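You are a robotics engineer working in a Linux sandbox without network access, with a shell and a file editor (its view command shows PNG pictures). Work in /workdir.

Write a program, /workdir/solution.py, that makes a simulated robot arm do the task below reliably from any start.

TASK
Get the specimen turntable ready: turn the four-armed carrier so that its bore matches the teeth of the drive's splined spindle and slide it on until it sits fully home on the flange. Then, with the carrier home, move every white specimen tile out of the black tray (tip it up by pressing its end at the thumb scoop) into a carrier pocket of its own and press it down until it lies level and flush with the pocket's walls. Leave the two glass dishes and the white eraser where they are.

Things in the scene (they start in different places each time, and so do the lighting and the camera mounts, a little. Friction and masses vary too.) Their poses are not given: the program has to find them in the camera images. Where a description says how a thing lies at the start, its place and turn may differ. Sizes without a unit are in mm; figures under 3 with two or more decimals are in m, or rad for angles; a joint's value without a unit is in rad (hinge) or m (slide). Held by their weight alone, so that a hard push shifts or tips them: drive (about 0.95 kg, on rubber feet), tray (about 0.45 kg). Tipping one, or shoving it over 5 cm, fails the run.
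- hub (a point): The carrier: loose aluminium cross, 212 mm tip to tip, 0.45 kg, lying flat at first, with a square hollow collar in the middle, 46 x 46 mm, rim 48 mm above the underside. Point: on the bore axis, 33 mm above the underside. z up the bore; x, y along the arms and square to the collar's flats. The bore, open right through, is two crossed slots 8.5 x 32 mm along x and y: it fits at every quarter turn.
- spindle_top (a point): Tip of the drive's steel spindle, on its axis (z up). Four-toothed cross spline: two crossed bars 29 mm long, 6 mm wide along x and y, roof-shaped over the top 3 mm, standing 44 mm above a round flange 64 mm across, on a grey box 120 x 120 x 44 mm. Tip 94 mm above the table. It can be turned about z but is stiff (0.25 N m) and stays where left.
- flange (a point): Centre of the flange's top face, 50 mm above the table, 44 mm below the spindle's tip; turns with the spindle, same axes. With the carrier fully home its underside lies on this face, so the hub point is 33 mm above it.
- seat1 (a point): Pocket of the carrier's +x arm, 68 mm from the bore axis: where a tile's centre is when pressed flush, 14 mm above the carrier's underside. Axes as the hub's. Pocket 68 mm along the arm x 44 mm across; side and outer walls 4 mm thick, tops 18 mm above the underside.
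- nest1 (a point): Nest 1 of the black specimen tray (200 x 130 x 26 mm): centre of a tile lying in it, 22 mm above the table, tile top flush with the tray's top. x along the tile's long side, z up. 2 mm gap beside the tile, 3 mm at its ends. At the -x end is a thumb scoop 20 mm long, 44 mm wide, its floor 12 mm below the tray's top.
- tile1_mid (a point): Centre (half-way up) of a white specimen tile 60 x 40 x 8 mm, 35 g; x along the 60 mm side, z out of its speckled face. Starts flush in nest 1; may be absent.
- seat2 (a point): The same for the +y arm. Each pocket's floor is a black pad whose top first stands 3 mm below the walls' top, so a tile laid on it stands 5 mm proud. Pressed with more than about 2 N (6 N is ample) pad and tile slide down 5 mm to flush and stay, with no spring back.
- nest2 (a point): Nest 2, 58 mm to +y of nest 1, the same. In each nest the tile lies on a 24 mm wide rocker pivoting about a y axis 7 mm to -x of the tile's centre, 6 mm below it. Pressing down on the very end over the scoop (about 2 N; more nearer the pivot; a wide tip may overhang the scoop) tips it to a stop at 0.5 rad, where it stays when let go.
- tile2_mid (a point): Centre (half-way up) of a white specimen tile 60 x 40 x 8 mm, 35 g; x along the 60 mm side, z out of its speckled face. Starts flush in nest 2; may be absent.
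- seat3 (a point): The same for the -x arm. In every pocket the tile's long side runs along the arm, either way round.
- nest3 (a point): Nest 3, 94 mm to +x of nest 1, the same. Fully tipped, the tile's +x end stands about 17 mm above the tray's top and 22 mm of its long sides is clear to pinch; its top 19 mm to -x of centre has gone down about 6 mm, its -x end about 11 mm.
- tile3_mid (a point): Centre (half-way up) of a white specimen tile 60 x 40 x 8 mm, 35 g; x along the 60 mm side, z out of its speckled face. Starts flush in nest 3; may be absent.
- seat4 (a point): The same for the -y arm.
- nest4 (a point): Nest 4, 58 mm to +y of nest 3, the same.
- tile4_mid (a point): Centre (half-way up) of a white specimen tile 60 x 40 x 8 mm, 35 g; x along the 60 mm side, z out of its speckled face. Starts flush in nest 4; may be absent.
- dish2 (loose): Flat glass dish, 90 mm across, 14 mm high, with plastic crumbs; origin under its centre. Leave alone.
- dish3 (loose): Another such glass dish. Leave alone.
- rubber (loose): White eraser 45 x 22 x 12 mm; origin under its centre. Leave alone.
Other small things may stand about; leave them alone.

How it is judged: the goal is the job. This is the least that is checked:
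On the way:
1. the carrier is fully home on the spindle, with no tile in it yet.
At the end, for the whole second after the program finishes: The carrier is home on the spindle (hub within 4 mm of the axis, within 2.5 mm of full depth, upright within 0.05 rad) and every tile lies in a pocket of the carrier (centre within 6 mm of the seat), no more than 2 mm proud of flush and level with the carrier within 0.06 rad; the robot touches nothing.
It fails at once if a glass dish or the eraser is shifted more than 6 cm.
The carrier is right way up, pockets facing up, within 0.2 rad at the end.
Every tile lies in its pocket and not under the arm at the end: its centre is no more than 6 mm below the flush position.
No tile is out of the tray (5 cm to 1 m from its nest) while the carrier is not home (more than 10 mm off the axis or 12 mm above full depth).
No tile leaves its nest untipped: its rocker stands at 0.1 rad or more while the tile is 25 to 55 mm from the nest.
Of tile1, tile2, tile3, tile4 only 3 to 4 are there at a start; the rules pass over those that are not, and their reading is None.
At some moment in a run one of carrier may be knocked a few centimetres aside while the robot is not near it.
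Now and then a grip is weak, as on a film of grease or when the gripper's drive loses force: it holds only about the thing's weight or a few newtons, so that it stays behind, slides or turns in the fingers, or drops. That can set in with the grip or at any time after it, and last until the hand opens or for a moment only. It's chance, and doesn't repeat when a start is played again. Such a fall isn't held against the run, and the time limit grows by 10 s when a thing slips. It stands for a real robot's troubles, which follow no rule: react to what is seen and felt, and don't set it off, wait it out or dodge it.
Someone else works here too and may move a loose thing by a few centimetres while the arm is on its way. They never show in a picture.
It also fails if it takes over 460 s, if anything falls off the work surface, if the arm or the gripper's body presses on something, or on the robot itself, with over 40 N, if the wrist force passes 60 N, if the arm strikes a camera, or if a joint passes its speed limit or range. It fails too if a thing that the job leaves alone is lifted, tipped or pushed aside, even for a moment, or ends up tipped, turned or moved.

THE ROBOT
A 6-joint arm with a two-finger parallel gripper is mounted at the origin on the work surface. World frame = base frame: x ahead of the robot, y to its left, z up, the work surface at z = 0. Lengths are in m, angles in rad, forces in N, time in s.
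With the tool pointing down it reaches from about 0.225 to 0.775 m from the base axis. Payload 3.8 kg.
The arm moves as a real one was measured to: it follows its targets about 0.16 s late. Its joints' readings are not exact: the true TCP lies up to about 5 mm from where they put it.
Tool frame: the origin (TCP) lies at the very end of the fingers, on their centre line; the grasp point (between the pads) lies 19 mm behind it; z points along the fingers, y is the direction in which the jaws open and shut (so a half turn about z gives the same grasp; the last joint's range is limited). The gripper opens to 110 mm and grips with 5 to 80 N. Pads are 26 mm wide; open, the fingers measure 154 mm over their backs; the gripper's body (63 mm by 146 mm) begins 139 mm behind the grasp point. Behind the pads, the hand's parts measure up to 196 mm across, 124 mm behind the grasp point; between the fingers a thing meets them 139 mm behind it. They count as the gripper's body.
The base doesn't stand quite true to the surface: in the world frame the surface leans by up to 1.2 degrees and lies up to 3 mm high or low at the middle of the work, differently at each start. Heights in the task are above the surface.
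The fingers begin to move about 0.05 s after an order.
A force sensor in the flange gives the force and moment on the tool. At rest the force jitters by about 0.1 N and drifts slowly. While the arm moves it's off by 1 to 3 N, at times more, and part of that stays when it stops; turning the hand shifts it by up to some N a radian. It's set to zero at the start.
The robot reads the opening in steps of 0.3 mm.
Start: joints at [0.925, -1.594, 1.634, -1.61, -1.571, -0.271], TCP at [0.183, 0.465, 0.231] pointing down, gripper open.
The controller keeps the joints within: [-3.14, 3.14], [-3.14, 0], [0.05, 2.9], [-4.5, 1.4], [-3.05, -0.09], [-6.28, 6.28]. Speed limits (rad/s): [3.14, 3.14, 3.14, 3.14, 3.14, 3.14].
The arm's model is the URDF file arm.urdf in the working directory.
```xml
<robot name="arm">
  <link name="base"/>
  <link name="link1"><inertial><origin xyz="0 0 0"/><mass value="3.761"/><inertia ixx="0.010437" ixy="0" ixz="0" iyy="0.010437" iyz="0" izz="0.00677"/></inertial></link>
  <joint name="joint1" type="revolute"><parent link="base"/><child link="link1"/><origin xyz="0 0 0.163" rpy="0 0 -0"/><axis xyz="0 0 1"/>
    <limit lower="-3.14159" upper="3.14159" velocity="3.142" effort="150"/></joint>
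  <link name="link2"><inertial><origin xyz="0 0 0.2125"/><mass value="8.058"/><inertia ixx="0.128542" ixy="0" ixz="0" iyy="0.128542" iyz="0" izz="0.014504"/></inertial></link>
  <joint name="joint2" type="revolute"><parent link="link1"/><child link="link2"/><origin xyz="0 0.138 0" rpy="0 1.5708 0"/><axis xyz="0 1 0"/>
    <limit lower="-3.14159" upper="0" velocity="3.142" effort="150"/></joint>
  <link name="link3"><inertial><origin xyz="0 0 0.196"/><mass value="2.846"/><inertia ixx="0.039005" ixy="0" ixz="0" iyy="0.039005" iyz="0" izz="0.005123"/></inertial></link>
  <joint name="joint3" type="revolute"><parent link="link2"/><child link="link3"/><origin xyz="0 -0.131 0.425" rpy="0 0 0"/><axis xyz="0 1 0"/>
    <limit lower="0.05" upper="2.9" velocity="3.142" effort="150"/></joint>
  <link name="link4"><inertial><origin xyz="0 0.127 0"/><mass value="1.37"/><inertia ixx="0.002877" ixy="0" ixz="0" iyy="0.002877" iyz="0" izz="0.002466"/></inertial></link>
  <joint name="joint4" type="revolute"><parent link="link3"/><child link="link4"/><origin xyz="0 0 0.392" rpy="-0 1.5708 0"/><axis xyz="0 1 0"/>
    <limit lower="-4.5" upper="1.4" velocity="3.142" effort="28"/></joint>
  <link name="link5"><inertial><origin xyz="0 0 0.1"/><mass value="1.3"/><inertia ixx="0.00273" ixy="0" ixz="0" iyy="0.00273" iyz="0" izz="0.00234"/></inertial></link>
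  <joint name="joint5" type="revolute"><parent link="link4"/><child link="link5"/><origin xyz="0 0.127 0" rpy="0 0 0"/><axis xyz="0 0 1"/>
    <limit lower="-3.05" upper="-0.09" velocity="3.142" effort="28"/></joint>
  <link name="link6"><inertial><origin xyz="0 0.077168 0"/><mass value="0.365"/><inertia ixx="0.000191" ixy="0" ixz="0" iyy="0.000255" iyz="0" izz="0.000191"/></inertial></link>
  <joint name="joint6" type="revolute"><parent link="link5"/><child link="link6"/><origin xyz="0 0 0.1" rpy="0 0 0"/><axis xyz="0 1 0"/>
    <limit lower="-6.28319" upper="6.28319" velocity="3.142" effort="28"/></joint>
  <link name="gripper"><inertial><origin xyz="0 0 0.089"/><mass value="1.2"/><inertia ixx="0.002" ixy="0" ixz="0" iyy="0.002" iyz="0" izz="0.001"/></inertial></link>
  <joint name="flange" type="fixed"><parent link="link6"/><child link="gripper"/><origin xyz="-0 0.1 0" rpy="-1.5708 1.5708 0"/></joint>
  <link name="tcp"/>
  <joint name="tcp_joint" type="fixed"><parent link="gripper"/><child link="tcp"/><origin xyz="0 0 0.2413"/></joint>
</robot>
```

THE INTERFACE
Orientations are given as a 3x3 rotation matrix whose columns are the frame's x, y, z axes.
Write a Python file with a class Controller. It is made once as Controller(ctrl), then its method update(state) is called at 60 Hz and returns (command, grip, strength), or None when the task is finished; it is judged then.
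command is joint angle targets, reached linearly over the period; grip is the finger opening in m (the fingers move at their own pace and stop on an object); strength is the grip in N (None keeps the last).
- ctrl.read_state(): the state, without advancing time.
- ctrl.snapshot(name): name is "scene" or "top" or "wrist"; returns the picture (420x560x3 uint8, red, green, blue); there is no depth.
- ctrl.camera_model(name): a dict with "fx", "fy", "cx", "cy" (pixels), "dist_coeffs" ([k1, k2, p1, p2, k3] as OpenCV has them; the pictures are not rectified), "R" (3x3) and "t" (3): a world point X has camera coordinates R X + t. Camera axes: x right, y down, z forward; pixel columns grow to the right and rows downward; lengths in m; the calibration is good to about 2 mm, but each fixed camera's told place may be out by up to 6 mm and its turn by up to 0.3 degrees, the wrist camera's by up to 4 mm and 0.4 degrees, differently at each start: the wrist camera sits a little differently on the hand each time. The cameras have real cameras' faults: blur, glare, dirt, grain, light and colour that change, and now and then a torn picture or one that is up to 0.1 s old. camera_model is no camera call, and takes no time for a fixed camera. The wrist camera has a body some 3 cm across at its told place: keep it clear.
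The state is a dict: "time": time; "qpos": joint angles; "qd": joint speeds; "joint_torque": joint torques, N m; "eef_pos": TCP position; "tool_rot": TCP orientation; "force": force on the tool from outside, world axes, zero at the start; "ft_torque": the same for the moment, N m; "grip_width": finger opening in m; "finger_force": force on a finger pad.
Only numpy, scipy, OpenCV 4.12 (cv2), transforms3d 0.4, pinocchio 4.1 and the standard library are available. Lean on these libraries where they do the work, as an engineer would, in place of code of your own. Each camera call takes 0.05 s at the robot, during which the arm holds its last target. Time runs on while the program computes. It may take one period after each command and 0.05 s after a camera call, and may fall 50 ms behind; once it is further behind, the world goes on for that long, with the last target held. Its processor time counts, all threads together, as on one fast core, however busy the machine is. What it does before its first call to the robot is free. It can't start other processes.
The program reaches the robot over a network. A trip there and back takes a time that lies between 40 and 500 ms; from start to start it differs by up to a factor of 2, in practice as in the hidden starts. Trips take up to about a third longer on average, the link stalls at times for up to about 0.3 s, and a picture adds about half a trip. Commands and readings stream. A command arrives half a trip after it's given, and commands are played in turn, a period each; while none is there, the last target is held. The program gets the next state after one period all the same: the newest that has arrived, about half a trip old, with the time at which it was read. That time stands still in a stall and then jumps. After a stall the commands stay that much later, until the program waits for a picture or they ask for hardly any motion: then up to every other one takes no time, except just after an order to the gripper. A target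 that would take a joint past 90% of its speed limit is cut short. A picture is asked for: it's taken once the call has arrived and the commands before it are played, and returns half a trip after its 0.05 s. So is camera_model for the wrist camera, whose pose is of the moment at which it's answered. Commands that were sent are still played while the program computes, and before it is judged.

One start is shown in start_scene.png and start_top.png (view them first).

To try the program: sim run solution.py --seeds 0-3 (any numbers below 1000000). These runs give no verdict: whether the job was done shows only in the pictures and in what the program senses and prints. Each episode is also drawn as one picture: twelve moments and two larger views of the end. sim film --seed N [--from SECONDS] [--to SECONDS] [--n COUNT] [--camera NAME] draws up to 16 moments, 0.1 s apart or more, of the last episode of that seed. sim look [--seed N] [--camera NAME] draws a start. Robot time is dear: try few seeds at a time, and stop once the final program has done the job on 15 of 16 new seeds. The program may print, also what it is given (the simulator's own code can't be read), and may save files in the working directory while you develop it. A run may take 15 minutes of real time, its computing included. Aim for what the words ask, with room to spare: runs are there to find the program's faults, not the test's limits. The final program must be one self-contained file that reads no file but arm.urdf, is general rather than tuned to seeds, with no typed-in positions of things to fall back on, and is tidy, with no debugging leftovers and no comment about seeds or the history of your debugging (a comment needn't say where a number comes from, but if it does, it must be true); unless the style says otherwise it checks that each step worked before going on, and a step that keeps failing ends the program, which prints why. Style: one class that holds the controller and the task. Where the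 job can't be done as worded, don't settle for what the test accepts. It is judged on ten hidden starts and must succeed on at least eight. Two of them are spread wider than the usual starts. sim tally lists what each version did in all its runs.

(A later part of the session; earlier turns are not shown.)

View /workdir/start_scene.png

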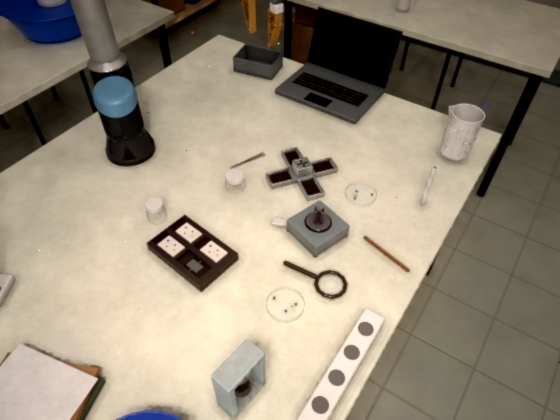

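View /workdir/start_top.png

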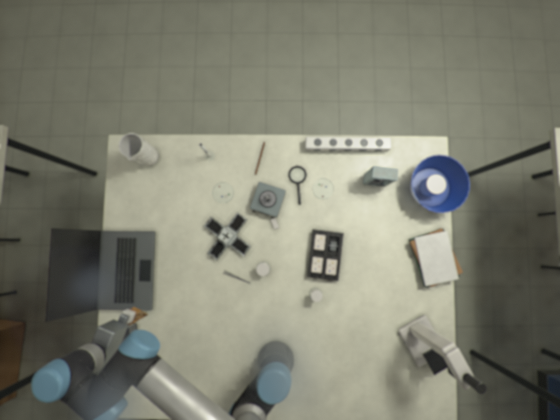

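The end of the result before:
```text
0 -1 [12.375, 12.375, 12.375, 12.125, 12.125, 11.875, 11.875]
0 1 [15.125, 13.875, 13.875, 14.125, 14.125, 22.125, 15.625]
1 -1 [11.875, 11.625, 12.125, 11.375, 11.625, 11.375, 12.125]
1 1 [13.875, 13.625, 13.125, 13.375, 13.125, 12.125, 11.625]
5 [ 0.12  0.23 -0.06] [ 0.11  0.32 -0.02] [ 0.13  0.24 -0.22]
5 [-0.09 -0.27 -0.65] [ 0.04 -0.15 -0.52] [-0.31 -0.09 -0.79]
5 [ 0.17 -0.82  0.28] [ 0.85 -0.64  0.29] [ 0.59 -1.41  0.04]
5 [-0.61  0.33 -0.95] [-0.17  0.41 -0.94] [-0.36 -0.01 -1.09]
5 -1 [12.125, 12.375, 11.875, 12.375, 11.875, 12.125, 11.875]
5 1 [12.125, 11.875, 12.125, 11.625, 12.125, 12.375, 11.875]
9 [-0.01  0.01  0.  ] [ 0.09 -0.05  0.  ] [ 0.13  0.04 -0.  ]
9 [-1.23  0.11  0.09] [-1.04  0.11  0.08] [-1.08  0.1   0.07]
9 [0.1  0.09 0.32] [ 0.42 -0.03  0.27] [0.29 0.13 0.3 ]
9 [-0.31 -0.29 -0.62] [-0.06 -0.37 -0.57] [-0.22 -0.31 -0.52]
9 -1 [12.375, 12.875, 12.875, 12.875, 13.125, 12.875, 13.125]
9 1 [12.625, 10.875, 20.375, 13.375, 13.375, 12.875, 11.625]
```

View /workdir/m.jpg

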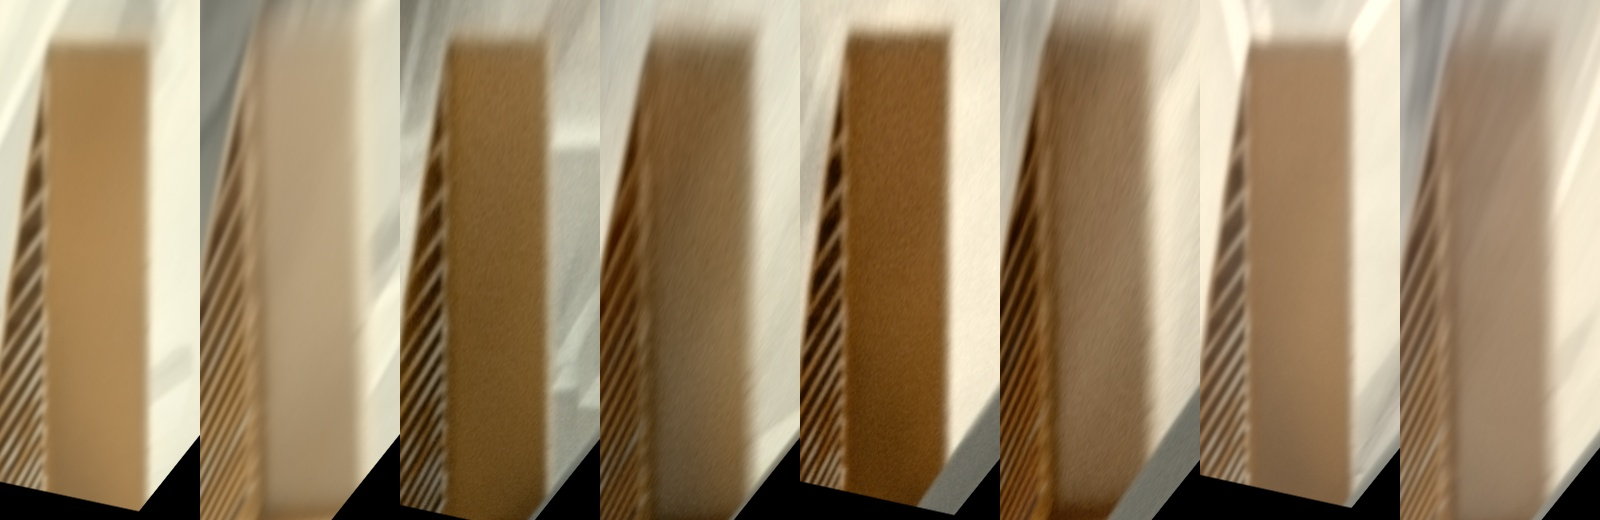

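```bash
cd /workdir; cat > solution.py <<'E'
"""Mount the carrier on the splined spindle, then load the tiles into its pockets.

The fixed cameras say roughly where things are.  Everything exact comes from fitting edge
models to wrist pictures, with that camera calibrated on the fingers it sees, and from
touch.  Steps are generators that yield once a control period; a step that goes wrong raises
RuntimeError and is tried again from a fresh look.  Poses are 4x4 matrices, lengths in m.
"""
from itertools import product
from types import SimpleNamespace

import cv2
import numpy as np
import pinocchio as pin
from numpy.linalg import inv, norm
from scipy.optimize import least_squares

MM = 1e-3
RATE = 60
QUARTER = np.pi / 2
DOWN = np.diag([1., -1., -1., 1.])      # turns a z-up frame into a tool frame, and back


def pose(x=0., y=0., z=0., yaw=0., pitch=0.):
    return pin.SE3(pin.rpy.rpyToMatrix(0., float(pitch), float(yaw)), np.array([x, y, z], float)).homogeneous


def offset(d):
    """Pose from a translation d[:3] and a rotation vector d[3:6]."""
    return pin.SE3(pin.exp3(d[3:6]), d[:3]).homogeneous


def pitched(angle, x, z):
    """A turn about the y axis through (x, z); positive lowers the +x side."""
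    return pose(x, 0, z, pitch=angle) @ pose(-x, 0, -z)


def apply(T, points):
    return points @ T[:3, :3].T + T[:3, 3]


def wrap(angle, period=2 * np.pi):
    return (angle + period / 2) % period - period / 2


def heading(T):
    return np.arctan2(T[1, 0], T[0, 0])


def bearing(T):
    return np.arctan2(T[1, 3], T[0, 3])


def lean(T):
    return np.arccos(min(1., abs(T[2, 2])))


def apart(A, B):
    return norm(A[:2, 3] - B[:2, 3])


# An edge model has a row (point, tangent) for each sample; seen from above, the brighter
# side is to the left of the tangent.  The builders take mm.
def line(a, b, step=4.):
    a, b = np.array(a, float), np.array(b, float)
    tangent = (b - a) / norm(b - a)
    n = max(1, int(norm(b - a) / step - .5))
    points = (a + b) / 2 + np.outer((np.arange(n) - (n - 1) / 2) * step, tangent)
    return np.c_[points * MM, np.tile(tangent, (n, 1))]


def rectangle(length, width, z, bright):
    corners = [(x * length / 2, y * width / 2, z) for x, y in ((1, 1), (-1, 1), (-1, -1), (1, -1))]
    corners = corners if bright else corners[::-1]
    return np.vstack([line(corners[i - 1], corners[i]) for i in range(4)])


def circle(x, y, z, radius, n, bright):
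    a = np.arange(n) * 2 * np.pi / n
    points = np.c_[np.cos(a), np.sin(a), 0 * a] * radius + (x, y, z)
    return np.c_[points * MM, np.c_[-np.sin(a), np.cos(a), 0 * a] * (1 if bright else -1)]


def placed(T, edges):
    return np.c_[apply(T, edges[:, :3]), edges[:, 3:] @ T[:3, :3].T]


# A tile's frame is at its centre; the others are under the middle of the thing.
TILE_SIZE = np.array([60, 40, 8]) * MM
TILE_TOP = 4 * MM
TRAY_TOP = 26 * MM
BOX_TOP, FLANGE_TOP, SPINDLE_TOP = 44 * MM, 50 * MM, 94 * MM
WALL_TOP, COLLAR_TOP, COLLAR_WIDTH = 18 * MM, 48 * MM, 46 * MM
NESTS = [pose(x * MM, y * MM, 22 * MM) for x in (-45, 49) for y in (-29, 29)]
SEATS = [pose(yaw=k * QUARTER) @ pose(68 * MM, 0, 14 * MM) for k in range(4)]
TIPPED = pitched(-.5, -7 * MM, -6 * MM)
PAD_TRAVEL = 5 * MM
OPEN = 110 * MM

TILE_BACK = rectangle(60, 40, 4, True)
SPECKLES = np.vstack([circle(x, y, 4, r, 10, False)
                      for x, y, r in ((-18, 6, 3), (6, 8, 2.5), (-6, -9, 2.2), (17, -4, 3.5))])
TILE = np.vstack([TILE_BACK, SPECKLES])
TRAY_PLAIN = np.vstack([rectangle(200, 130, 26, False)] + [placed(N, TILE_BACK) for N in NESTS])
TRAY = np.vstack([TRAY_PLAIN] + [placed(N, SPECKLES) for N in NESTS])
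POCKETS = np.vstack([placed(S, rectangle(68, 44, 4, False)) for S in SEATS])
SLOT = np.vstack([line((4.25, 4.25, 48), (16, 4.25, 48), 2), line((16, 4.25, 48), (16, -4.25, 48), 2),
                  line((16, -4.25, 48), (4.25, -4.25, 48), 2)])
CARRIER = np.vstack([POCKETS] + [placed(pose(yaw=k * QUARTER), SLOT) for k in range(4)])
BOX = rectangle(120, 120, 42, False)
DRIVE = np.vstack([BOX, circle(0, 0, 50, 32, 48, True), circle(0, 0, 45, 36, 48, False)])
FINGERS = np.vstack([line((13, 55.2, 70), (13, 55.2, 0)), line((12, 55.2, 0), (-12, 55.2, 0), 2),
                     line((-12, -55.2, 0), (12, -55.2, 0), 2), line((13, -55.2, 0), (13, -55.2, 70))])

# How far a fit may stray from its guess: x, y, z and the turns about them.
STANDING = (.01, .01, .01, .01, .01, .1)
TOUCHED = (.005, .005, .0002, .003, .003, .05)
EXPECTED = (.003, .003, .001, .03, .1, .05)
ANYHOW = (.01, .01, .02, .3, .3, .2)

TRAVEL = .14            # height of the fingertips between places
CREEP = 4 * MM          # speed, a second, at which contact is made
STIFFNESS = 9e3         # N/m between the TCP's reading and a hard surface
SETTLE = .45            # from a command to readings that show it carried out


class Controller:
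    def __init__(self, ctrl):
        cv2.setNumThreads(1)
        self.model = pin.buildModelFromUrdf("arm.urdf")
        self.data = self.model.createData()
        self.tcp = self.model.getFrameId("tcp")
        self.ctrl = ctrl
        self.state = ctrl.read_state()
        self.stale = 0                  # periods since a new reading came
        self.q = np.array(self.state["qpos"])
        self.tool = self.forward(self.q)
        self.opening, self.strength = OPEN, 20.
        self.held_width = None
        self.lost_at = None             # where the tool was when its load left the fingers
        self.cameras = {}
        self.mount = None               # the wrist camera in the tool frame
        self.tray = self.drive = self.carrier = None
        self.waiting = {}               # nest number: pose of the tile still in it
        self.filled = set()             # numbers of the finished pockets
        self.steps = self.job()

    def update(self, state):
        self.stale = self.stale + 1 if state["time"] == self.state["time"] else 0
        self.state = state
        if self.held_width and state["grip_width"] < self.held_width - 5 * MM:
            self.held_width, self.lost_at = None, pose(*state["eef_pos"])
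        try:
            next(self.steps)
        except StopIteration:
            return None
        except RuntimeError as reason:
            self.say(f"giving up: {reason}")
            return None
        return self.q, self.opening, self.strength

    def say(self, text):
        print(f"{self.state['time']:6.1f} s  {text}")

    # ------------------------------------------------------------------ the job

    def job(self):
        yield from self.calibrate()
        overview = self.overview()
        yield from self.find_tray(overview)
        yield from self.find_drive(overview)
        yield from self.mount_carrier(overview)
        yield from self.survey_tray()
        if len(self.waiting) < 3:
            yield from self.survey_tray()
        while self.waiting and len(self.filled) < len(SEATS):
            yield from self.load_tile(self.waiting.pop(min(self.waiting)))
            if not self.waiting and len(self.filled) < len(SEATS):
                yield from self.survey_tray()
        yield from self.rise()
        if len(self.filled) < 3:
            raise RuntimeError(f"only {len(self.filled)} tiles were found")
        self.say(f"done: carrier home, {len(self.filled)} tiles flush")

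    def calibrate(self):
        """Correct the wrist camera's told place by where it sees the open fingers."""
        for name in ("top", "scene", "wrist"):
            told = self.ctrl.camera_model(name)
            self.cameras[name] = SimpleNamespace(
                K=np.array([[told["fx"], 0, told["cx"]], [0, told["fy"], told["cy"]], [0, 0, 1]]),
                dist=np.array(told["dist_coeffs"]),
                pose=inv(pin.SE3(np.array(told["R"]), np.array(told["t"])).homogeneous))
        self.mount = inv(self.tool) @ self.cameras["wrist"].pose
        fingers = placed(inv(self.mount) @ DOWN, FINGERS)
        for _ in range(4):
            view = yield from self.look(hide_fingers=False)
            seen, quality = self.fit(fingers, [view], view.pose, (.002, .002, .001, .002, .002, .002), 12)
            if quality > .7:
                self.mount = self.mount @ inv(seen) @ view.pose
                return
            yield from self.move(pose(yaw=-.12) @ self.tool)
        raise RuntimeError("the wrist camera does not show the fingers")

    def find_tray(self, overview):
        for guess in self.candidates(overview, TRAY_PLAIN, np.pi):
            view = yield from self.look_at(guess, TRAVEL)
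            self.tray = self.recognise_tray(view, guess)
            if self.tray is not None:
                return
        raise RuntimeError("the tray is not to be seen")

    def recognise_tray(self, view, guess):
        found = self.search([view], TRAY_PLAIN, guess, .07, np.arange(-.5, .51, .05), 2 * MM)[0]
        tray, quality = self.best_fit(TRAY, [view], [found, found @ pose(4 * MM, yaw=np.pi)], STANDING)
        return tray if quality > .35 else None

    def find_drive(self, overview):
        for guess in self.candidates(overview, BOX, QUARTER):
            if apart(guess, self.tray) > .1 and (yield from self.measure_drive(guess)):
                return
        raise RuntimeError("the drive is not to be seen")

    def measure_drive(self, guess):
        """Look down the spindle from several sides for its axis and the turn of its teeth."""
        views = []
        yaws = bearing(guess) + np.pi + np.array([.9, 0, -.9])
        for yaw in yaws:
            view = yield from self.look_at(guess, .12, yaw, ahead=.065)
            found = self.search([view], DRIVE, guess, .06, np.arange(0, QUARTER, .06), 1.5 * MM)[0]
            found, quality = self.best_fit(DRIVE, [view], [found], STANDING)
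            if quality > .5:
                guess = found
                views.append(view)
        if len(views) < 2:
            return False
        self.drive, _ = self.fit(DRIVE, views, guess, STANDING, 3)
        self.spindle = self.drive @ pose(z=FLANGE_TOP, yaw=self.teeth_angle(views, self.drive))
        return True

    # ------------------------------------------------------------------ the carrier

    def mount_carrier(self, overview):
        guesses = self.candidates(overview, POCKETS, QUARTER)[:1]
        parking, doubt = None, False
        for _ in range(8):
            try:
                yield from self.find_carrier(guesses)
                if parking is None:
                    parking = self.carrier
                if apart(self.carrier, self.spindle) < 5 * MM and (yield from self.confirm_home()):
                    return
                yield from self.pick_carrier()
                if doubt:
                    yield from self.park_carrier(parking)
                    doubt = not (yield from self.measure_drive(self.drive))
                    guesses = [parking]
                else:
                    yield from self.insert_carrier()
                    guesses = [self.spindle]
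            except RuntimeError as reason:
                self.say(f"trying again: {reason}")
                guesses = [(yield from self.abandon())]
                doubt = doubt or apart(guesses[0], self.drive) < .18
        raise RuntimeError("the carrier could not be brought home")

    def find_carrier(self, guesses):
        for guess in guesses:
            if (yield from self.measure_carrier(guess)):
                return
        yield from self.stand_aside()
        for guess in self.candidates(self.overview(), POCKETS, QUARTER)[:3]:
            if (yield from self.measure_carrier(guess)):
                return
        raise RuntimeError("the carrier is not to be seen")

    def measure_carrier(self, guess):
        view = yield from self.look_at(guess, TRAVEL + .02)
        self.carrier = self.recognise_carrier(view, guess)
        return self.carrier is not None

    def recognise_carrier(self, view, guess):
        """The carrier near the guess: as guessed if possible, else leaning or lying on something."""
        turns = np.arange(0, QUARTER, .06)
        found = self.search([view], POCKETS, guess, .09, turns, 2 * MM)
        carrier, quality = self.best_fit(CARRIER, [view], found, STANDING)
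        if quality < .6:
            x, y = guess[:2, 3]
            planes = [pose(x, y, z) for z in (0, .03, .06, .09)]
            planes += [pose(x, y, z, a, tilt) for a in np.arange(8) * QUARTER / 2
                       for z, tilt in ((.03, .3), (.06, .6))]
            found = [self.search([view], POCKETS, P, .1, turns, 3 * MM)[0] for P in planes]
            carrier, quality = self.best_fit(CARRIER, [view], found, ANYHOW)
        return carrier if quality > .45 else None

    def pick_carrier(self):
        """Grip the collar by two flats, after a last look from just above it."""
        for _ in range(4):
            before = self.carrier = self.nearest_turn(self.carrier, bearing(self.carrier) + np.pi)
            self.opening = OPEN
            yield from self.travel(before @ pose(z=COLLAR_TOP + 15 * MM) @ DOWN)
            self.carrier = self.recognise_carrier((yield from self.look()), before)
            if self.carrier is None:
                raise RuntimeError("the carrier is no longer where it was")
            self.carrier = self.nearest_turn(self.carrier, heading(before))
            if apart(before, self.carrier) < 6 * MM:
                break
        self.opening = 76 * MM
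        yield from self.move(self.carrier @ pose(z=COLLAR_TOP + 5 * MM) @ DOWN)
        if (yield from self.push(28 * MM, 14 * MM, 8.)) is not None:
            raise RuntimeError("the fingers met something beside the collar")
        yield from self.grip(COLLAR_WIDTH, 50.)
        self.grasp = inv(self.tool) @ self.carrier
        yield from self.move(pose(z=.02) @ self.tool)
        yield from self.rise(self.drive[2, 3] + SPINDLE_TOP + .05)

    def carry_carrier(self, goal):
        """Bring the carrier's underside to the goal, allowing for how it hangs in the fingers."""
        self.check_held()
        yield from self.travel(goal @ inv(self.grasp), self.tool[2, 3])
        view = yield from self.look()
        self.check_held()
        guesses = [self.tool @ pitched(a, 0, -.012) @ self.grasp for a in (0, -.2, .2)]
        seen, quality = self.best_fit(CARRIER, [view], guesses, (.003, .0005, .005, .003, .05, .005))
        if quality > .4:
            self.grasp = inv(self.tool) @ seen
        yield from self.move(goal @ inv(self.grasp))

    def insert_carrier(self):
        home = self.nearest_turn(self.spindle, heading(self.tool))
        length = SPINDLE_TOP - FLANGE_TOP
        yield from self.carry_carrier(home @ pose(z=length + .026))
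        for x, y, yaw in ((0, 0, 0), (2, 0, 0), (-2, 0, 0), (0, 2, 0), (0, -2, 0), (0, 0, .12), (0, 0, -.12)):
            yield from self.move(home @ pose(x * MM, y * MM, length + 4 * MM, yaw) @ inv(self.grasp))
            blocked = yield from self.push(13 * MM, CREEP, 9.)
            self.check_held()
            if blocked is None:
                break
            self.say("the bore missed the teeth")
            yield from self.move(self.tool @ pose(z=-6 * MM))
        else:
            raise RuntimeError("the carrier does not go on the spindle")
        if (yield from self.push(length - 13 * MM, 12 * MM, 12.)) is None:
            yield from self.push(10 * MM, CREEP, 10.)
        yield from self.release(76 * MM)

    def park_carrier(self, place):
        place = self.nearest_turn(place, heading(self.tool))
        yield from self.carry_carrier(pose(z=.03) @ place)
        yield from self.move(pose(z=-.022) @ self.tool)
        yield from self.push(14 * MM, CREEP, 7.)
        yield from self.release(76 * MM)

    def confirm_home(self):
        """Press on the collar; its height by touch tells whether the carrier is home."""
        rim = self.nearest_turn(self.carrier @ pose(yaw=QUARTER / 2), heading(self.tool)) @ pose(z=COLLAR_TOP)
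        underside = (yield from self.touch(rim, 7.)) - COLLAR_TOP
        gap = underside - self.spindle[2, 3]
        if abs(gap) > 5 * MM:
            return False
        self.carrier[2, 3] = underside
        self.say(f"carrier home ({gap / MM:+.1f} mm from the flange's height as seen)")
        return True

    # ------------------------------------------------------------------ the tiles

    def survey_tray(self):
        """Find the tiles that are in the tray, and the tray's height by touch."""
        yaw = heading(self.tray)
        view = yield from self.look_at(self.tray, .11, yaw)
        tray = self.recognise_tray(view, self.tray)
        if tray is None:
            yield from self.stand_aside()
            yield from self.find_tray(self.overview())
            tray, yaw = self.tray, heading(self.tray)
            view = yield from self.look_at(tray, .11, yaw)
        views = [view, (yield from self.look_at(tray, .11, yaw + QUARTER))]
        self.tray, _ = self.fit(TRAY, views, tray, STANDING, 5)
        fits = [self.fit(TILE, views, self.tray @ nest, EXPECTED, 5) for nest in NESTS]
        self.waiting = {k: tile for k, (tile, quality) in enumerate(fits) if quality > .45}
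        self.say(f"tiles in nests {[k + 1 for k in self.waiting]}")
        if self.waiting:
            self.tray[2, 3] = (yield from self.touch(self.tray @ pose(-8 * MM, 0, TRAY_TOP, QUARTER), 4.)) - TRAY_TOP

    def load_tile(self, tile):
        """Take one tile from wherever it is seen to be to the next stage, until it is flush."""
        edges = TILE
        for _ in range(14):
            try:
                if tile is None:
                    tile, edges = yield from self.find_stray(last_seen)
                nest = self.lying_in(tile, [self.tray @ N for N in NESTS], 3 * MM)
                seat = self.lying_in(tile, [self.carrier @ S for S in SEATS], 8 * MM)
                if seat is not None:
                    yield from self.press_tile(tile, seat)
                    return
                if nest is not None:
                    tile = yield from self.tip_tile(tile, self.tray @ NESTS[nest])
                else:
                    yield from self.pick_tile(tile, edges)
                    tile = yield from self.place_tile(edges)
            except RuntimeError as reason:
                self.say(f"trying again: {reason}")
                tile, last_seen = None, (yield from self.abandon())
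        raise RuntimeError("a tile could not be brought into a pocket")

    @staticmethod
    def lying_in(tile, places, height):
        for k, place in enumerate(places):
            d = inv(place) @ tile
            if (np.all(abs(d[:2, 3]) < (5.5 * MM, 3 * MM)) and -8 * MM < d[2, 3] < height
                    and abs(wrap(heading(d), np.pi)) < .1 and lean(d) < .3):
                return k
        return None

    def tip_tile(self, tile, nest):
        """Press the end over the scoop; returns where the tile should then stand."""
        d = inv(nest) @ tile
        flat = pose(d[0, 3], d[1, 3], 0, heading(d))
        spot = nest @ pose(d[0, 3] - 25.5 * MM, 0, TILE_TOP + 3 * MM, QUARTER)
        self.opening, self.strength = 0., 20.
        yield from self.travel(spot @ DOWN)
        yield from self.push(13 * MM, 5 * MM, 7.)
        yield from self.wait(.2)
        yield from self.move(pose(z=.045) @ self.tool)
        return nest @ TIPPED @ flat

    def pick_tile(self, tile, edges):
        grasp, width = self.plan_pinch(tile)
        self.opening = 80 * MM
        yield from self.travel(grasp @ pose(z=-.025))
        tile, quality = self.fit(edges, [(yield from self.look())], tile, EXPECTED, 8)
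        if quality < .5:
            raise RuntimeError("the tile does not lie as expected")
        grasp, width = self.plan_pinch(tile)
        self.opening = width + 10 * MM
        yield from self.move(grasp @ pose(z=-.02))
        yield from self.move(grasp @ pose(z=-.009))
        yield from self.push(9 * MM, 7 * MM, 5.)
        yield from self.grip(width, 25.)
        self.grasp = inv(self.tool) @ tile
        yield from self.move(pose(z=.03) @ self.tool, speed=.04)
        yield from self.measure_held_tile(edges)

    def plan_pinch(self, tile):
        """The deepest pinch near the tile's middle that keeps the fingers off what is around it."""
        plans = []
        for turn, shift, depth in product(range(4), (0, 8, 16, 20, 22, 24, 26), (6, 5, 4, 3)):
            width = TILE_SIZE[1 - turn % 2]
            if turn % 2 and shift > 8:
                continue
            grasp = tile @ pose(yaw=turn * QUARTER) @ pose(shift * MM, 0, TILE_TOP - depth * MM) @ DOWN
            fingers = apply(grasp, np.array([
                (x * MM, side * (width / 2 + y * MM), -z * MM) for x in (-13, 0, 13) for side in (-1, 1)
                for y, z in ((1, 0), (8, 0), (13, 20), (19, 45), (25, 70))]))
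            clearance = (fingers[:, 2] - self.height_under(fingers, tile)).min() / MM
            swing = abs(wrap(heading(grasp) - heading(self.tool)))
            cost = 10 * max(0., 1.2 - clearance) - 2 * depth + .3 * shift + 8 * (turn % 2) + .3 * swing
            plans.append((cost, grasp, width))
        for _, grasp, width in sorted(plans, key=lambda plan: plan[0]):
            side = np.sign(grasp[2, 0])
            for ease in (0, .1, .2):
                eased = grasp @ pitched(-side * ease, side * 6 * MM, 0)
                if self.reachable(eased):
                    return eased, width
        raise RuntimeError("the tile is out of reach")

    def height_under(self, points, tile):
        """Height of the known things, or of the table, under each point."""
        table = min(tile[2, 3] - TILE_TOP, self.tray[2, 3])
        height = np.full(len(points), table)
        for frame, half_x, half_y, top in (
                (self.tray, .1, .065, TRAY_TOP), (self.drive, .06, .06, BOX_TOP),
                (self.carrier, .106, .026, WALL_TOP), (self.carrier, .026, .106, WALL_TOP),
                (self.carrier, .023, .023, COLLAR_TOP)):
            local = apply(inv(frame), points)
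            over = (abs(local[:, 0]) < half_x + MM) & (abs(local[:, 1]) < half_y + MM)
            height[over] = np.maximum(height, points[:, 2] - local[:, 2] + top)[over]
        return height

    def measure_held_tile(self, edges):
        """See how the tile sits in the fingers, where it can only slide and swing."""
        view = yield from self.look()
        self.check_held()
        freedom = (.003, .001, .001, .02, .1, .03)
        tile, quality = self.fit(edges, [view], self.tool @ self.grasp, freedom, 8)
        if quality < .7:
            swung = [self.search([view], edges, self.tool @ pitched(a, 0, -3 * MM) @ self.grasp, .015, [0], MM)[0]
                     for a in np.arange(-1.5, 1.6, .15)]
            tile, quality = max([(tile, quality)] + [self.fit(edges, [view], T, freedom, 8) for T in swung],
                                key=lambda result: result[1])
        if quality > .4:
            self.grasp = inv(self.tool) @ tile
        return view

    def plan_laying(self, seat):
        """Tool pose that lays the held tile in a pocket; one that hangs askew goes low end first."""
        sense = 1 if self.grasp[0, 0] > 0 else -1
        droop = np.arctan2(-sense * self.grasp[2, 0], -self.grasp[2, 2])
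        grasp = self.grasp if sense * (droop + .15) > 0 else self.grasp @ pose(yaw=np.pi)
        droop = droop if droop > -.15 else -droop
        for tilt in np.linspace(np.clip(droop - .15, 0, .6), 0, 4):
            tile = self.carrier @ SEATS[seat] @ pose(z=PAD_TRAVEL) @ pitched(tilt - droop, -.03, -TILE_TOP)
            tool = tile @ inv(grasp)
            tips = apply(inv(self.carrier) @ tool, np.array([(-.013, 0, 0), (.013, 0, 0)]))
            tool = pose(z=max(0., WALL_TOP + .3 * MM - tips[:, 2].min())) @ tool
            if self.reachable(tool) and self.reachable(pose(z=.07) @ tool):
                return tool
        raise RuntimeError("the pocket is out of reach")

    def place_tile(self, edges):
        """Lay the held tile in the farthest free pocket; returns where it is then seen."""
        seat = max(set(range(len(SEATS))) - self.filled, key=lambda k: norm((self.carrier @ SEATS[k])[:2, 3]))
        for height in (.05, .008):
            yield from self.travel(pose(z=height) @ self.plan_laying(seat))
            view = yield from self.measure_held_tile(edges)
            self.track_carrier(view)
        yield from self.move(pose(z=5 * MM) @ self.plan_laying(seat))
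        yield from self.push(5 * MM, CREEP, 3.)
        self.check_held()
        tile = self.carrier @ SEATS[seat] @ pose(z=PAD_TRAVEL)
        yield from self.release(self.held_width + 8 * MM)
        self.opening = OPEN
        view = yield from self.look()
        self.track_carrier(view)
        tile, quality = self.best_fit(edges, [view], [tile, tile @ pose(yaw=np.pi)], EXPECTED, [0])
        if quality < .5:
            raise RuntimeError("the tile did not settle in the pocket")
        return tile

    def track_carrier(self, view):
        """Follow the mounted carrier, which has a little play on its teeth."""
        carrier, quality = self.fit(CARRIER, [view], self.carrier, TOUCHED, 5)
        if quality < .4:
            found = self.search([view], POCKETS, self.carrier, .06, np.arange(-.5, .51, .05), 2 * MM)[0]
            carrier, quality = self.fit(CARRIER, [view], found, TOUCHED, 5)
        if quality > .35:
            self.carrier = carrier

    def press_tile(self, tile, seat):
        flush = self.carrier @ SEATS[seat] @ pose(z=TILE_TOP)
        top = yield from self.touch(self.nearest_turn(flush @ pose(z=3 * MM), heading(self.tool), np.pi), 8.)
        proud = top - flush[2, 3]
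        if not -3 * MM < proud < 1.8 * MM:
            raise RuntimeError(f"the tile stands {proud / MM:.1f} mm proud")
        self.filled.add(seat)
        self.say(f"tile in pocket {seat + 1}, {proud / MM:+.1f} mm from flush by touch")

    def find_stray(self, last_seen):
        raise RuntimeError("a tile is lost")

    # ------------------------------------------------------------------ hand and arm

    def forward(self, q):
        pin.framesForwardKinematics(self.model, self.data, q)
        return self.data.oMf[self.tcp].homogeneous

    def inverse(self, goal, q):
        """Joint angles for a tool pose by Newton's method from q, or None."""
        for _ in range(40):
            error = pin.log6(inv(self.forward(q)) @ goal).vector
            if abs(error).max() < 1e-6:
                inside = (q > self.model.lowerPositionLimit) & (q < self.model.upperPositionLimit)
                return q if inside.all() else None
            step = np.linalg.lstsq(pin.computeFrameJacobian(self.model, self.data, q, self.tcp), error)[0]
            q = q + step / max(1., abs(step).max() / .3)
        return None

    def spin_to(self, goal):
        """The turn about the vertical that gets to the goal, and the last joint's angle there."""
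        spin = wrap(heading(goal) - heading(self.tool))
        last = self.q[5] + bearing(goal) - bearing(self.tool) - spin
        unwind = 2 * np.pi * np.sign(last) if abs(last) > (4.5 if abs(spin) > .7 else 5.8) else 0.
        return spin + unwind, last - unwind

    def reachable(self, goal):
        """Whether the arm gets there with its elbow neither straight nor folded up."""
        q = self.inverse(goal, np.array([bearing(goal) - .25, -1.5, 1.7, -1.8, -QUARTER, self.spin_to(goal)[1]]))
        return q is not None and .35 < q[2] < 2.7

    @staticmethod
    def nearest_turn(T, yaw, period=QUARTER):
        """Of a symmetric thing's equivalent poses, the one that heads closest to yaw."""
        return T @ pose(yaw=period * np.round(wrap(yaw - heading(T)) / period))

    def aim(self, tool):
        q = self.inverse(tool, self.q)
        if q is None:
            raise RuntimeError("the arm does not reach there")
        self.q, self.tool = q, tool

    def wait(self, seconds):
        for _ in range(round(seconds * RATE)):
            yield
        while self.stale > 2:
            yield

    def move(self, goal, speed=.22):
        """A smooth straight move."""
        start, spin = self.tool, self.spin_to(goal)[0]
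        shift = goal[:3, 3] - start[:3, 3]
        tilt = pin.log3((inv(pose(yaw=spin) @ start) @ goal)[:3, :3])
        wrist = abs(spin - bearing(goal) + bearing(start))
        seconds = max(norm(shift) / speed, wrist / 1.1, norm(tilt) / .5, .25 + 1.6 * np.sqrt(norm(shift)))
        for u in np.linspace(0, 1, round(seconds * RATE) + 1)[1:]:
            u = u ** 3 * (10 - 15 * u + 6 * u * u)
            tool = pose(yaw=spin * u) @ start @ offset(np.r_[0, 0, 0, tilt * u])
            tool[:3, 3] = start[:3, 3] + shift * u
            self.aim(tool)
            yield

    def rise(self, height=TRAVEL):
        if self.tool[2, 3] < height - MM:
            yield from self.move(pose(z=height - self.tool[2, 3]) @ self.tool)

    def travel(self, goal, height=TRAVEL):
        """Go up, across and down; a short hop stays as low as its ends."""
        if apart(goal, self.tool) < .06:
            height = self.tool[2, 3]
        height = max(height, goal[2, 3])
        yield from self.rise(height)
        yield from self.move(pose(z=height - goal[2, 3]) @ goal)
        if height > goal[2, 3]:
            yield from self.move(goal)

    def stand_aside(self):
        """Clear the fixed cameras' view of the work."""
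        yield from self.travel(self.cameras["wrist"].pose @ inv(self.mount))

    def push(self, distance, speed, limit):
        """Advance along the fingers until they meet `limit` N; returns the height of contact, or None."""
        yield from self.wait(SETTLE)
        start, axis = self.tool, self.tool[:3, 2]
        rest = np.array(self.state["force"])
        gone = 0.
        while gone < distance + speed * SETTLE:
            force = (rest - self.state["force"]) @ axis
            if force > limit:
                depth = (self.state["eef_pos"] - start[:3, 3]) @ axis - force / STIFFNESS
                yield from self.move(start @ pose(z=depth))
                return self.tool[2, 3]
            if self.stale <= 2:
                gone += speed / RATE
                self.aim(start @ pose(z=min(gone, distance)))
            yield
        return None

    def touch(self, surface, force):
        """Press on a surface with the shut fingers and return its height."""
        self.opening, self.strength = 0., 20.
        yield from self.travel(surface @ pose(z=7 * MM) @ DOWN)
        height = yield from self.push(15 * MM, CREEP, force)
        yield from self.move(surface @ pose(z=.025) @ DOWN)
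        if height is None:
            raise RuntimeError("nothing was felt where a surface was seen")
        return height

    def grip(self, width, strength):
        self.strength, self.lost_at = strength, None
        while self.opening > width - 4 * MM:
            self.opening -= .05 / RATE
            yield
        self.opening = 0.
        yield from self.wait(SETTLE + .1)
        if abs(self.state["grip_width"] - width) > 3 * MM:
            raise RuntimeError(f"the fingers closed to {self.state['grip_width'] / MM:.1f} mm")
        self.held_width = width

    def check_held(self):
        if not self.held_width:
            raise RuntimeError("it slipped from the fingers")

    def release(self, opening):
        self.opening, self.held_width, self.lost_at = self.state["grip_width"], None, None
        while self.opening < opening:
            self.opening += .05 / RATE
            yield
        yield from self.wait(.3)
        yield from self.move(self.tool @ pose(z=-.04), speed=.06)

    def abandon(self):
        """Let go and back off after a mishap; returns the spot on the table where it happened."""
        where = self.tool if self.lost_at is None else self.lost_at
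        yield from self.release(min(OPEN, self.state["grip_width"] + 10 * MM))
        yield from self.rise()
        return pose(*where[:2, 3])

    # ------------------------------------------------------------------ pictures

    def picture(self, name):
        """The darkest colour channel, scaled to the bright table: of two frames, or three if they differ."""
        camera = self.cameras[name]

        def frame():
            rgb = cv2.GaussianBlur(self.ctrl.snapshot(name).astype(np.float32), (0, 0), .7)
            return rgb / np.maximum(np.percentile(rgb[::6, ::6], 85, axis=(0, 1)), 1).astype(np.float32)

        a, b = frame(), frame()
        if (abs(cv2.blur(a - b, (5, 5))) > .15).mean() > .001:
            rgb = np.clip(frame(), np.minimum(a, b), np.maximum(a, b))
        else:
            rgb = (a + b) / 2
        grey = np.minimum(np.minimum(rgb[..., 0], rgb[..., 1]), rgb[..., 2])
        if camera.dist.any():
            grey = cv2.undistort(grey, camera.K, camera.dist)
        return SimpleNamespace(grey=grey, K=camera.K, pose=camera.pose, clear=np.ones_like(grey))

    def overview(self):
        return [self.picture("top"), self.picture("scene")]

    def look(self, hide_fingers=True):
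        """A wrist picture at rest, with the hand's own parts marked."""
        yield from self.wait(SETTLE)
        view = self.picture("wrist")
        view.pose = self.tool @ self.mount
        view.clear[-45:] = 0
        half = self.ctrl.read_state()["grip_width"] / 2
        for side in (-1, 1) if hide_fingers else ():
            hull = np.array([(x * MM, side * (half + y * MM), z * MM) for x in (-15, 15)
                             for y, z in ((-1, 1), (5, 1), (-1, -140), (40, -140), (33, -80))])
            cv2.fillConvexPoly(view.clear, cv2.convexHull(self.project(view, self.tool, hull).astype(np.int32)), 0)
        return view

    def look_at(self, thing, height, yaw=None, ahead=.04):
        """Look from above, with the thing `ahead` of the open fingers on the camera's side."""
        self.opening = OPEN
        yaw = bearing(thing) + np.pi if yaw is None else yaw
        goal = pose(*thing[:2, 3], height, yaw) @ DOWN @ pose(ahead, -.012)
        yield from self.travel(goal, TRAVEL if apart(goal, self.tool) > .1 else height)
        return (yield from self.look())

    @staticmethod
    def project(view, T, points):
        rays = apply(inv(view.pose) @ T, points) @ view.K.T
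        return rays[..., :2] / rays[..., 2:]

    @staticmethod
    def sample(image, pixels):
        return cv2.remap(image, pixels.astype(np.float32), None, cv2.INTER_LINEAR)

    def candidates(self, overview, edges, symmetry):
        """Likely poses of a thing within the arm's reach, best first."""
        found = self.search(overview, edges, pose(.4), .62, np.arange(0, symmetry, .1), 4 * MM, 16)
        return [T for T in found if .28 < norm(T[:2, 3]) < .82 and abs(bearing(T)) < 1.15][:5]

    def search(self, views, edges, frame, radius, turns, cell, count=1):
        """Slide and turn an edge model in the frame's plane; returns the poses that match best."""
        half = int(norm(edges[:, :2], axis=1).max() / cell) + 2
        n = int(radius / cell)
        x, y = np.meshgrid(*[np.arange(-n - half, n + half + 1) * cell] * 2)
        plane = np.dstack([x, y, np.full_like(x, edges[:, 2].mean())])
        field = 0
        for view in views:
            pixels = self.project(view, frame, plane)
            flat = cv2.GaussianBlur(self.sample(view.grey, pixels), (0, 0), .8)
            slope = np.dstack([cv2.Sobel(flat, -1, 1, 0), cv2.Sobel(flat, -1, 0, 1)]) / 8
            clear = cv2.erode(self.sample(view.clear, pixels), np.ones((5, 5)))
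            field = field + slope * (clear / (norm(slope, axis=2) + .02))[..., None]
        scores = []
        for turn in turns:
            turned = placed(pose(yaw=turn), edges)
            template = np.zeros((2 * half + 1, 2 * half + 1, 2), np.float32)
            column, row = (np.round(turned[:, :2] / cell).astype(int) + half).T
            np.add.at(template, (row, column), np.c_[-turned[:, 4], turned[:, 3]])
            scores.append(cv2.matchTemplate(field, template, cv2.TM_CCORR))
        best, score = np.argmax(scores, axis=0), np.max(scores, axis=0)
        found = []
        for _ in range(count):
            column, row = cv2.minMaxLoc(score)[3]
            found.append(frame @ pose((column - n) * cell, (row - n) * cell, 0, turns[best[row, column]]))
            cv2.circle(score, (column, row), 2 * half // 3, -1e3, -1)
        return found

    def fit(self, edges, views, guess, freedom, reach):
        """Pull an edge model onto the pictures from up to `reach` pixels away.

        Returns the pose and the share of the model's visible samples that lie on an edge.  A
        seventh unknown is how far, in pixels, bright areas bleed into dark ones.
        """
        scale = np.r_[freedom, .3]

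        def pixels(x, points=edges[:, :3]):
            T = guess @ offset(x * scale)
            return np.array([self.project(view, T, points) for view in views])

        def miss(x):
            return ((pixels(x) - target) * normal).sum(-1) - x[6] * scale[6]

        x = np.zeros(7)
        for r in [r for r in (12, 8, 5, 3, 2, 2) if r <= reach]:
            at = pixels(x)
            tangent = pixels(x, edges[:, :3] + edges[:, 3:] * MM) - at
            tangent /= norm(tangent, axis=-1, keepdims=True)
            normal = tangent[..., ::-1] * (1, -1)
            shift, weight, visible = np.swapaxes(
                [self.nearby_edges(*each, r) for each in zip(views, at, tangent, normal)], 0, 1)
            target = at + normal * shift[..., None]
            for _ in range(2):
                trust = weight / np.hypot(1, miss(x) / (r / 4))
                x = least_squares(lambda x: np.r_[(trust * miss(x)).ravel(), x], x, method="lm", max_nfev=3).x
        hits = (abs(miss(x)) < 1) & (weight > .4)
        return guess @ offset(x * scale), hits.sum() / max(visible.sum(), .5 * hits.size)

    def nearby_edges(self, view, at, tangent, normal, reach):
        """For each sample: distance along its normal to the steepest rise, its weight, and visibility."""
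        steps = np.arange(-reach - 1.25, reach + 1.3, .5)
        across = at[:, None] + normal[:, None] * steps[:, None]
        profile = np.mean([self.sample(view.grey, across + k * tangent[:, None]) for k in (-1.5, 0, 1.5)], axis=0)
        clear = self.sample(view.clear, across) > .99
        rise = (profile[:, 3:] - profile[:, :-3]) * (clear[:, 3:] & clear[:, :-3])
        peak = rise[:, 1:-1].argmax(axis=1) + 1
        before, top, after = (rise[np.arange(len(at)), peak + k] for k in (-1, 0, 1))
        shift = steps[peak] + .75 + .25 * (before - after) / np.minimum(before - 2 * top + after, -1e-6)
        visible = clear[:, abs(steps) < 3].all(axis=1)
        good = visible & (top >= before) & (top >= after) & (top > .01)
        return shift * good, good * np.minimum(top / .05, 1), visible

    def best_fit(self, edges, views, guesses, freedom, depths=(0, -.025, .025)):
        """The best fit from several guesses, each also tried nearer to and farther from the camera."""
        eye = views[0].pose[:3, 3]
        fits = [self.fit(edges, views, pose(*(T[:3, 3] - eye) * depth) @ T, freedom, 8)
                for T in guesses for depth in depths]
        return max(fits, key=lambda result: result[1])

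    def teeth_angle(self, views, drive):
        """The turn at which the pictures have the most straight edges along the spline's four teeth."""
        turns = np.arange(360) * np.pi / 180
        along, across = np.meshgrid(np.arange(4, 14.1, .5), np.arange(-4.5, 4.6, .5))
        tooth = np.dstack([along, across, np.full_like(along, 92.5)]) * MM
        teeth = np.vstack([apply(pose(yaw=turn), tooth) for turn in turns])
        score = 0
        for view in views:
            profile = self.sample(view.grey, self.project(view, drive, teeth)).mean(axis=1).reshape(360, -1)
            energy = norm(np.diff(profile, axis=1), axis=1).reshape(4, 90).sum(axis=0)
            score = score + energy / energy.mean()
        away = wrap(turns[:90] - turns[score.argmax()], QUARTER)
        weight = np.maximum(score - (score.max() + score.mean()) / 2, 0) * (abs(away) < .3)
        return turns[score.argmax()] + np.average(away, weights=weight)
E
cat > dev/off.py <<'E'
import sys,pickle,time;sys.path.insert(0,'/workdir')
from solution import *
np.set_printoptions(precision=2,suppress=True,linewidth=170)
def six(T): return np.r_[T[:3,3]*1e3,np.degrees(pin.rpy.matrixToRpy(T[:3,:3]))]
Q0=np.array([0.9247,-1.5943,1.6338,-1.6103,-1.5708,-0.2713])
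class Fake:
    def __init__(s,D): s.D=dict(D);s.w=.1104
    def read_state(s): return dict(qpos=Q0,time=0,grip_width=s.w)
    def snapshot(s,n): return s.D[n][0]
    def camera_model(s,n): return s.D[n][1]
def run(g):
    try:
        while 1: next(g)
    except StopIteration as e: return e.value
def start(i):
    f=Fake(pickle.load(open(f'/workdir/data/s{i}.pkl','rb')));c=Controller(f);run(c.calibrate());return f,c
E
cat > dev/a3.py <<'E'
from off import *
for i in range(16):
    f,c=start(i);M0=inv(c.forward(Q0))@c.cameras['wrist'].pose;t=time.time();ov=c.overview()
    C=[c.candidates(ov,E,s) for E,s in((TRAY_PLAIN,np.pi),(POCKETS,QUARTER),(BOX,QUARTER))]
    print(i,six(inv(M0)@c.mount),*[x[0][:2,3] for x in C],round(time.time()-t,1))
    if i in(0,1,5,9):
        D=pickle.load(open(f'data/v{i}.pkl','rb'));V=[]
        for n,im,st,q in D['views']:
            f.D['wrist']=(im,0);f.w=st['grip_width'];c.tool=c.forward(q);v=run(c.look());t=time.time();x=''
            if n=='tray': T=c.recognise_tray(v,C[0][0]);E=TRAY
            elif n=='carrier': T=c.recognise_carrier(v,C[1][0]);E=CARRIER
            elif n=='drive':
                E=DRIVE;T,_=c.best_fit(E,[v],c.search([v],E,C[2][0],.06,np.arange(0,QUARTER,.06),1.5*MM),STANDING);V.append(v)
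                x=np.degrees((heading(T)+np.array([c.teeth_angle([v],T),c.teeth_angle(V,T)]))%QUARTER)
            else: continue
            print('     ',n,six(T),'q %.2f t %.2f'%(c.fit(E,[v],T,STANDING,2)[1],time.time()-t),x)
E
python3 dev/a3.py
```

```text
0 [-1.36  0.21 -0.12  0.01  0.08  0.1 ] [0.52 0.38] [ 0.54 -0.16] [0.57 0.35] 1.0
      tray [515.97 376.18  10.79   0.26   0.32   3.  ] q 0.87 t 0.18 
      tray [515.43 378.41  10.63   0.88  -0.16   2.97] q 0.91 t 0.18 
      tray [517.22 378.68  10.32   0.92  -0.26   3.07] q 0.92 t 0.18 
      drive [508. 288.   0.   0.  -0.   0.] q 0.00 t 0.12 [nan nan]
      drive [509.81 287.77  -0.47   0.01  -0.    83.09] q 0.00 t 0.13 [nan nan]
      drive [508. 288.   0.   0.  -0.   0.] q 0.00 t 0.12 [nan nan]
      carrier [ 551.21 -164.08    2.08    0.42   -0.33   30.8 ] q 0.86 t 0.12 
      carrier [ 550.35 -162.04    2.1     0.29   -0.42   30.78] q 0.72 t 0.12 
      carrier [ 552.45 -161.25    1.32   -0.     -0.25   30.81] q 0.85 t 0.12 
1 [2.41 0.15 0.01 0.   0.08 0.06] [ 0.55 -0.2 ] [0.5 0.2] [ 0.52 -0.21] 1.0
      carrier [502.19 204.86   1.2    0.64   0.14  80.84] q 0.89 t 0.13 
      carrier [501.38 206.17   1.16   0.59  -0.05  80.77] q 0.87 t 0.13 
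      carrier [502.32 206.81   0.95   0.66  -0.07  80.82] q 0.84 t 0.13 
      drive [ 541.75 -136.38   -8.14    0.     -0.     68.95] q 0.04 t 0.15 [nan nan]
      drive [ 537.56 -146.49  -16.17    0.03    0.     27.35] q 0.12 t 0.16 [6.77  nan]
      drive [ 561.35 -180.74    1.36   -0.01   -0.02   31.77] q 0.13 t 0.16 [nan nan]
      tray [ 560.16 -207.28    2.07    0.41    0.34   31.42] q 0.73 t 0.20 
      tray [ 559.77 -206.27    2.19    0.35    0.47   31.38] q 0.73 t 0.20 
      tray [ 560.73 -205.74    1.94    0.26    0.21   31.36] q 0.73 t 0.20 
2 [-0.5  -1.02 -0.57  0.   -0.05 -0.06] [ 0.55 -0.28] [0.56 0.31] [ 0.52 -0.27] 1.0
3 [-0.04  1.41  1.    0.01  0.02  0.04] [0.52 0.3 ] [ 0.46 -0.22] [0.48 0.28] 1.0
4 [-0.57  3.68 -0.57 -0.04  0.08  0.11] [0.51 0.29] [ 0.55 -0.25] [0.47 0.27] 1.0
5 [-1.    4.88 -0.43 -0.04  0.02  0.02] [0.46 0.17] [ 0.5  -0.24] [0.42 0.19] 1.0
      tray [455.5  177.8    3.47   0.3    0.36 -29.63] q 0.78 t 0.20 
      tray [454.73 178.55   3.08   0.32   0.09 -29.62] q 0.82 t 0.20 
      tray [455.25 179.52   2.84   0.9    0.51 -29.67] q 0.76 t 0.20 
      drive [494.11 213.44 -22.47  -0.08  -0.03  61.71] q 0.23 t 0.14 [nan nan]
      drive [505.67 211.64  -2.62  -0.01   0.05  60.77] q 0.14 t 0.15 [nan nan]
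      drive [495.25 210.1  -23.23  -0.07  -0.07  60.83] q 0.34 t 0.16 [62.45   nan]
      carrier [ 544.51 -251.12   -5.07   -0.71   -0.52  110.53] q 0.97 t 0.13 
      carrier [ 543.16 -250.53   -4.86   -0.29   -0.77  110.58] q 0.94 t 0.13 
      carrier [ 544.17 -249.16   -4.49   -0.51   -0.59  110.59] q 0.87 t 0.13 
6 [-1.49  1.46  1.23  0.01  0.03  0.05] [ 0.42 -0.26] [0.5  0.24] [ 0.38 -0.27] 1.0
7 [ 0.99  1.42  0.75 -0.01 -0.01 -0.01] [ 0.58 -0.29] [0.46 0.36] [ 0.54 -0.29] 0.9
8 [ 1.34  1.09  0.72  0.02 -0.04 -0.08] [0.41 0.25] [ 0.5  -0.38] [0.38 0.26] 1.0
9 [-1.78  1.89  0.74  0.    0.02  0.03] [ 0.53 -0.3 ] [0.51 0.34] [ 0.48 -0.3 ] 1.0
      carrier [493.04 324.45  -0.94   0.33   0.33  30.38] q 0.89 t 0.13 
      carrier [492.7  324.8   -1.58  -0.03   0.13  30.34] q 0.84 t 0.13 
      carrier [492.6  324.93  -2.33  -0.25   0.81  30.37] q 0.77 t 0.13 
      drive [ 539.61 -368.09    0.      0.     -0.     85.94] q 0.00 t 0.12 [nan nan]
      drive [ 482.26 -243.72   -0.      0.      0.    103.13] q 0.00 t 0.14 [nan nan]
      drive [ 539.61 -368.09    0.      0.     -0.     85.94] q 0.00 t 0.12 [nan nan]
      tray [ 526.06 -302.58    4.93   -0.95    0.75   -3.06] q 0.83 t 0.21 
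      tray [ 526.23 -302.23    4.03   -0.56    1.06   -3.04] q 0.85 t 0.22 
      tray [ 526.29 -302.21    4.47   -1.13    1.28   -2.83] q 0.84 t 0.20 
10 [ 2.34  0.16 -1.36 -0.02  0.12  0.08] [0.52 0.32] [ 0.47 -0.29] [0.47 0.32] 1.0
11 [-1.4  -0.27 -0.94 -0.01 -0.03 -0.01] [0.59 0.2 ] [ 0.42 -0.4 ] [0.64 0.2 ] 1.0
12 [ 0.95  2.74  1.61 -0.01 -0.05 -0.09] [ 0.44 -0.42] [0.58 0.24] [ 0.41 -0.44] 1.0
13 [-1.93  1.54  1.25 -0.   -0.09 -0.06] [0.47 0.2 ] [ 0.56 -0.33] [0.43 0.19] 1.0
14 [-0.37  0.43  0.36 -0.01 -0.05 -0.06] [ 0.43 -0.33] [0.53 0.33] [ 0.39 -0.33] 1.0
15 [ 3.97  1.89  1.59  0.   -0.01 -0.1 ] [0.46 0.26] [ 0.46 -0.31] [0.42 0.26] 1.0
/workdir/solution.py:833: RuntimeWarning: invalid value encountered in divide
  score = score + energy / energy.mean()
```

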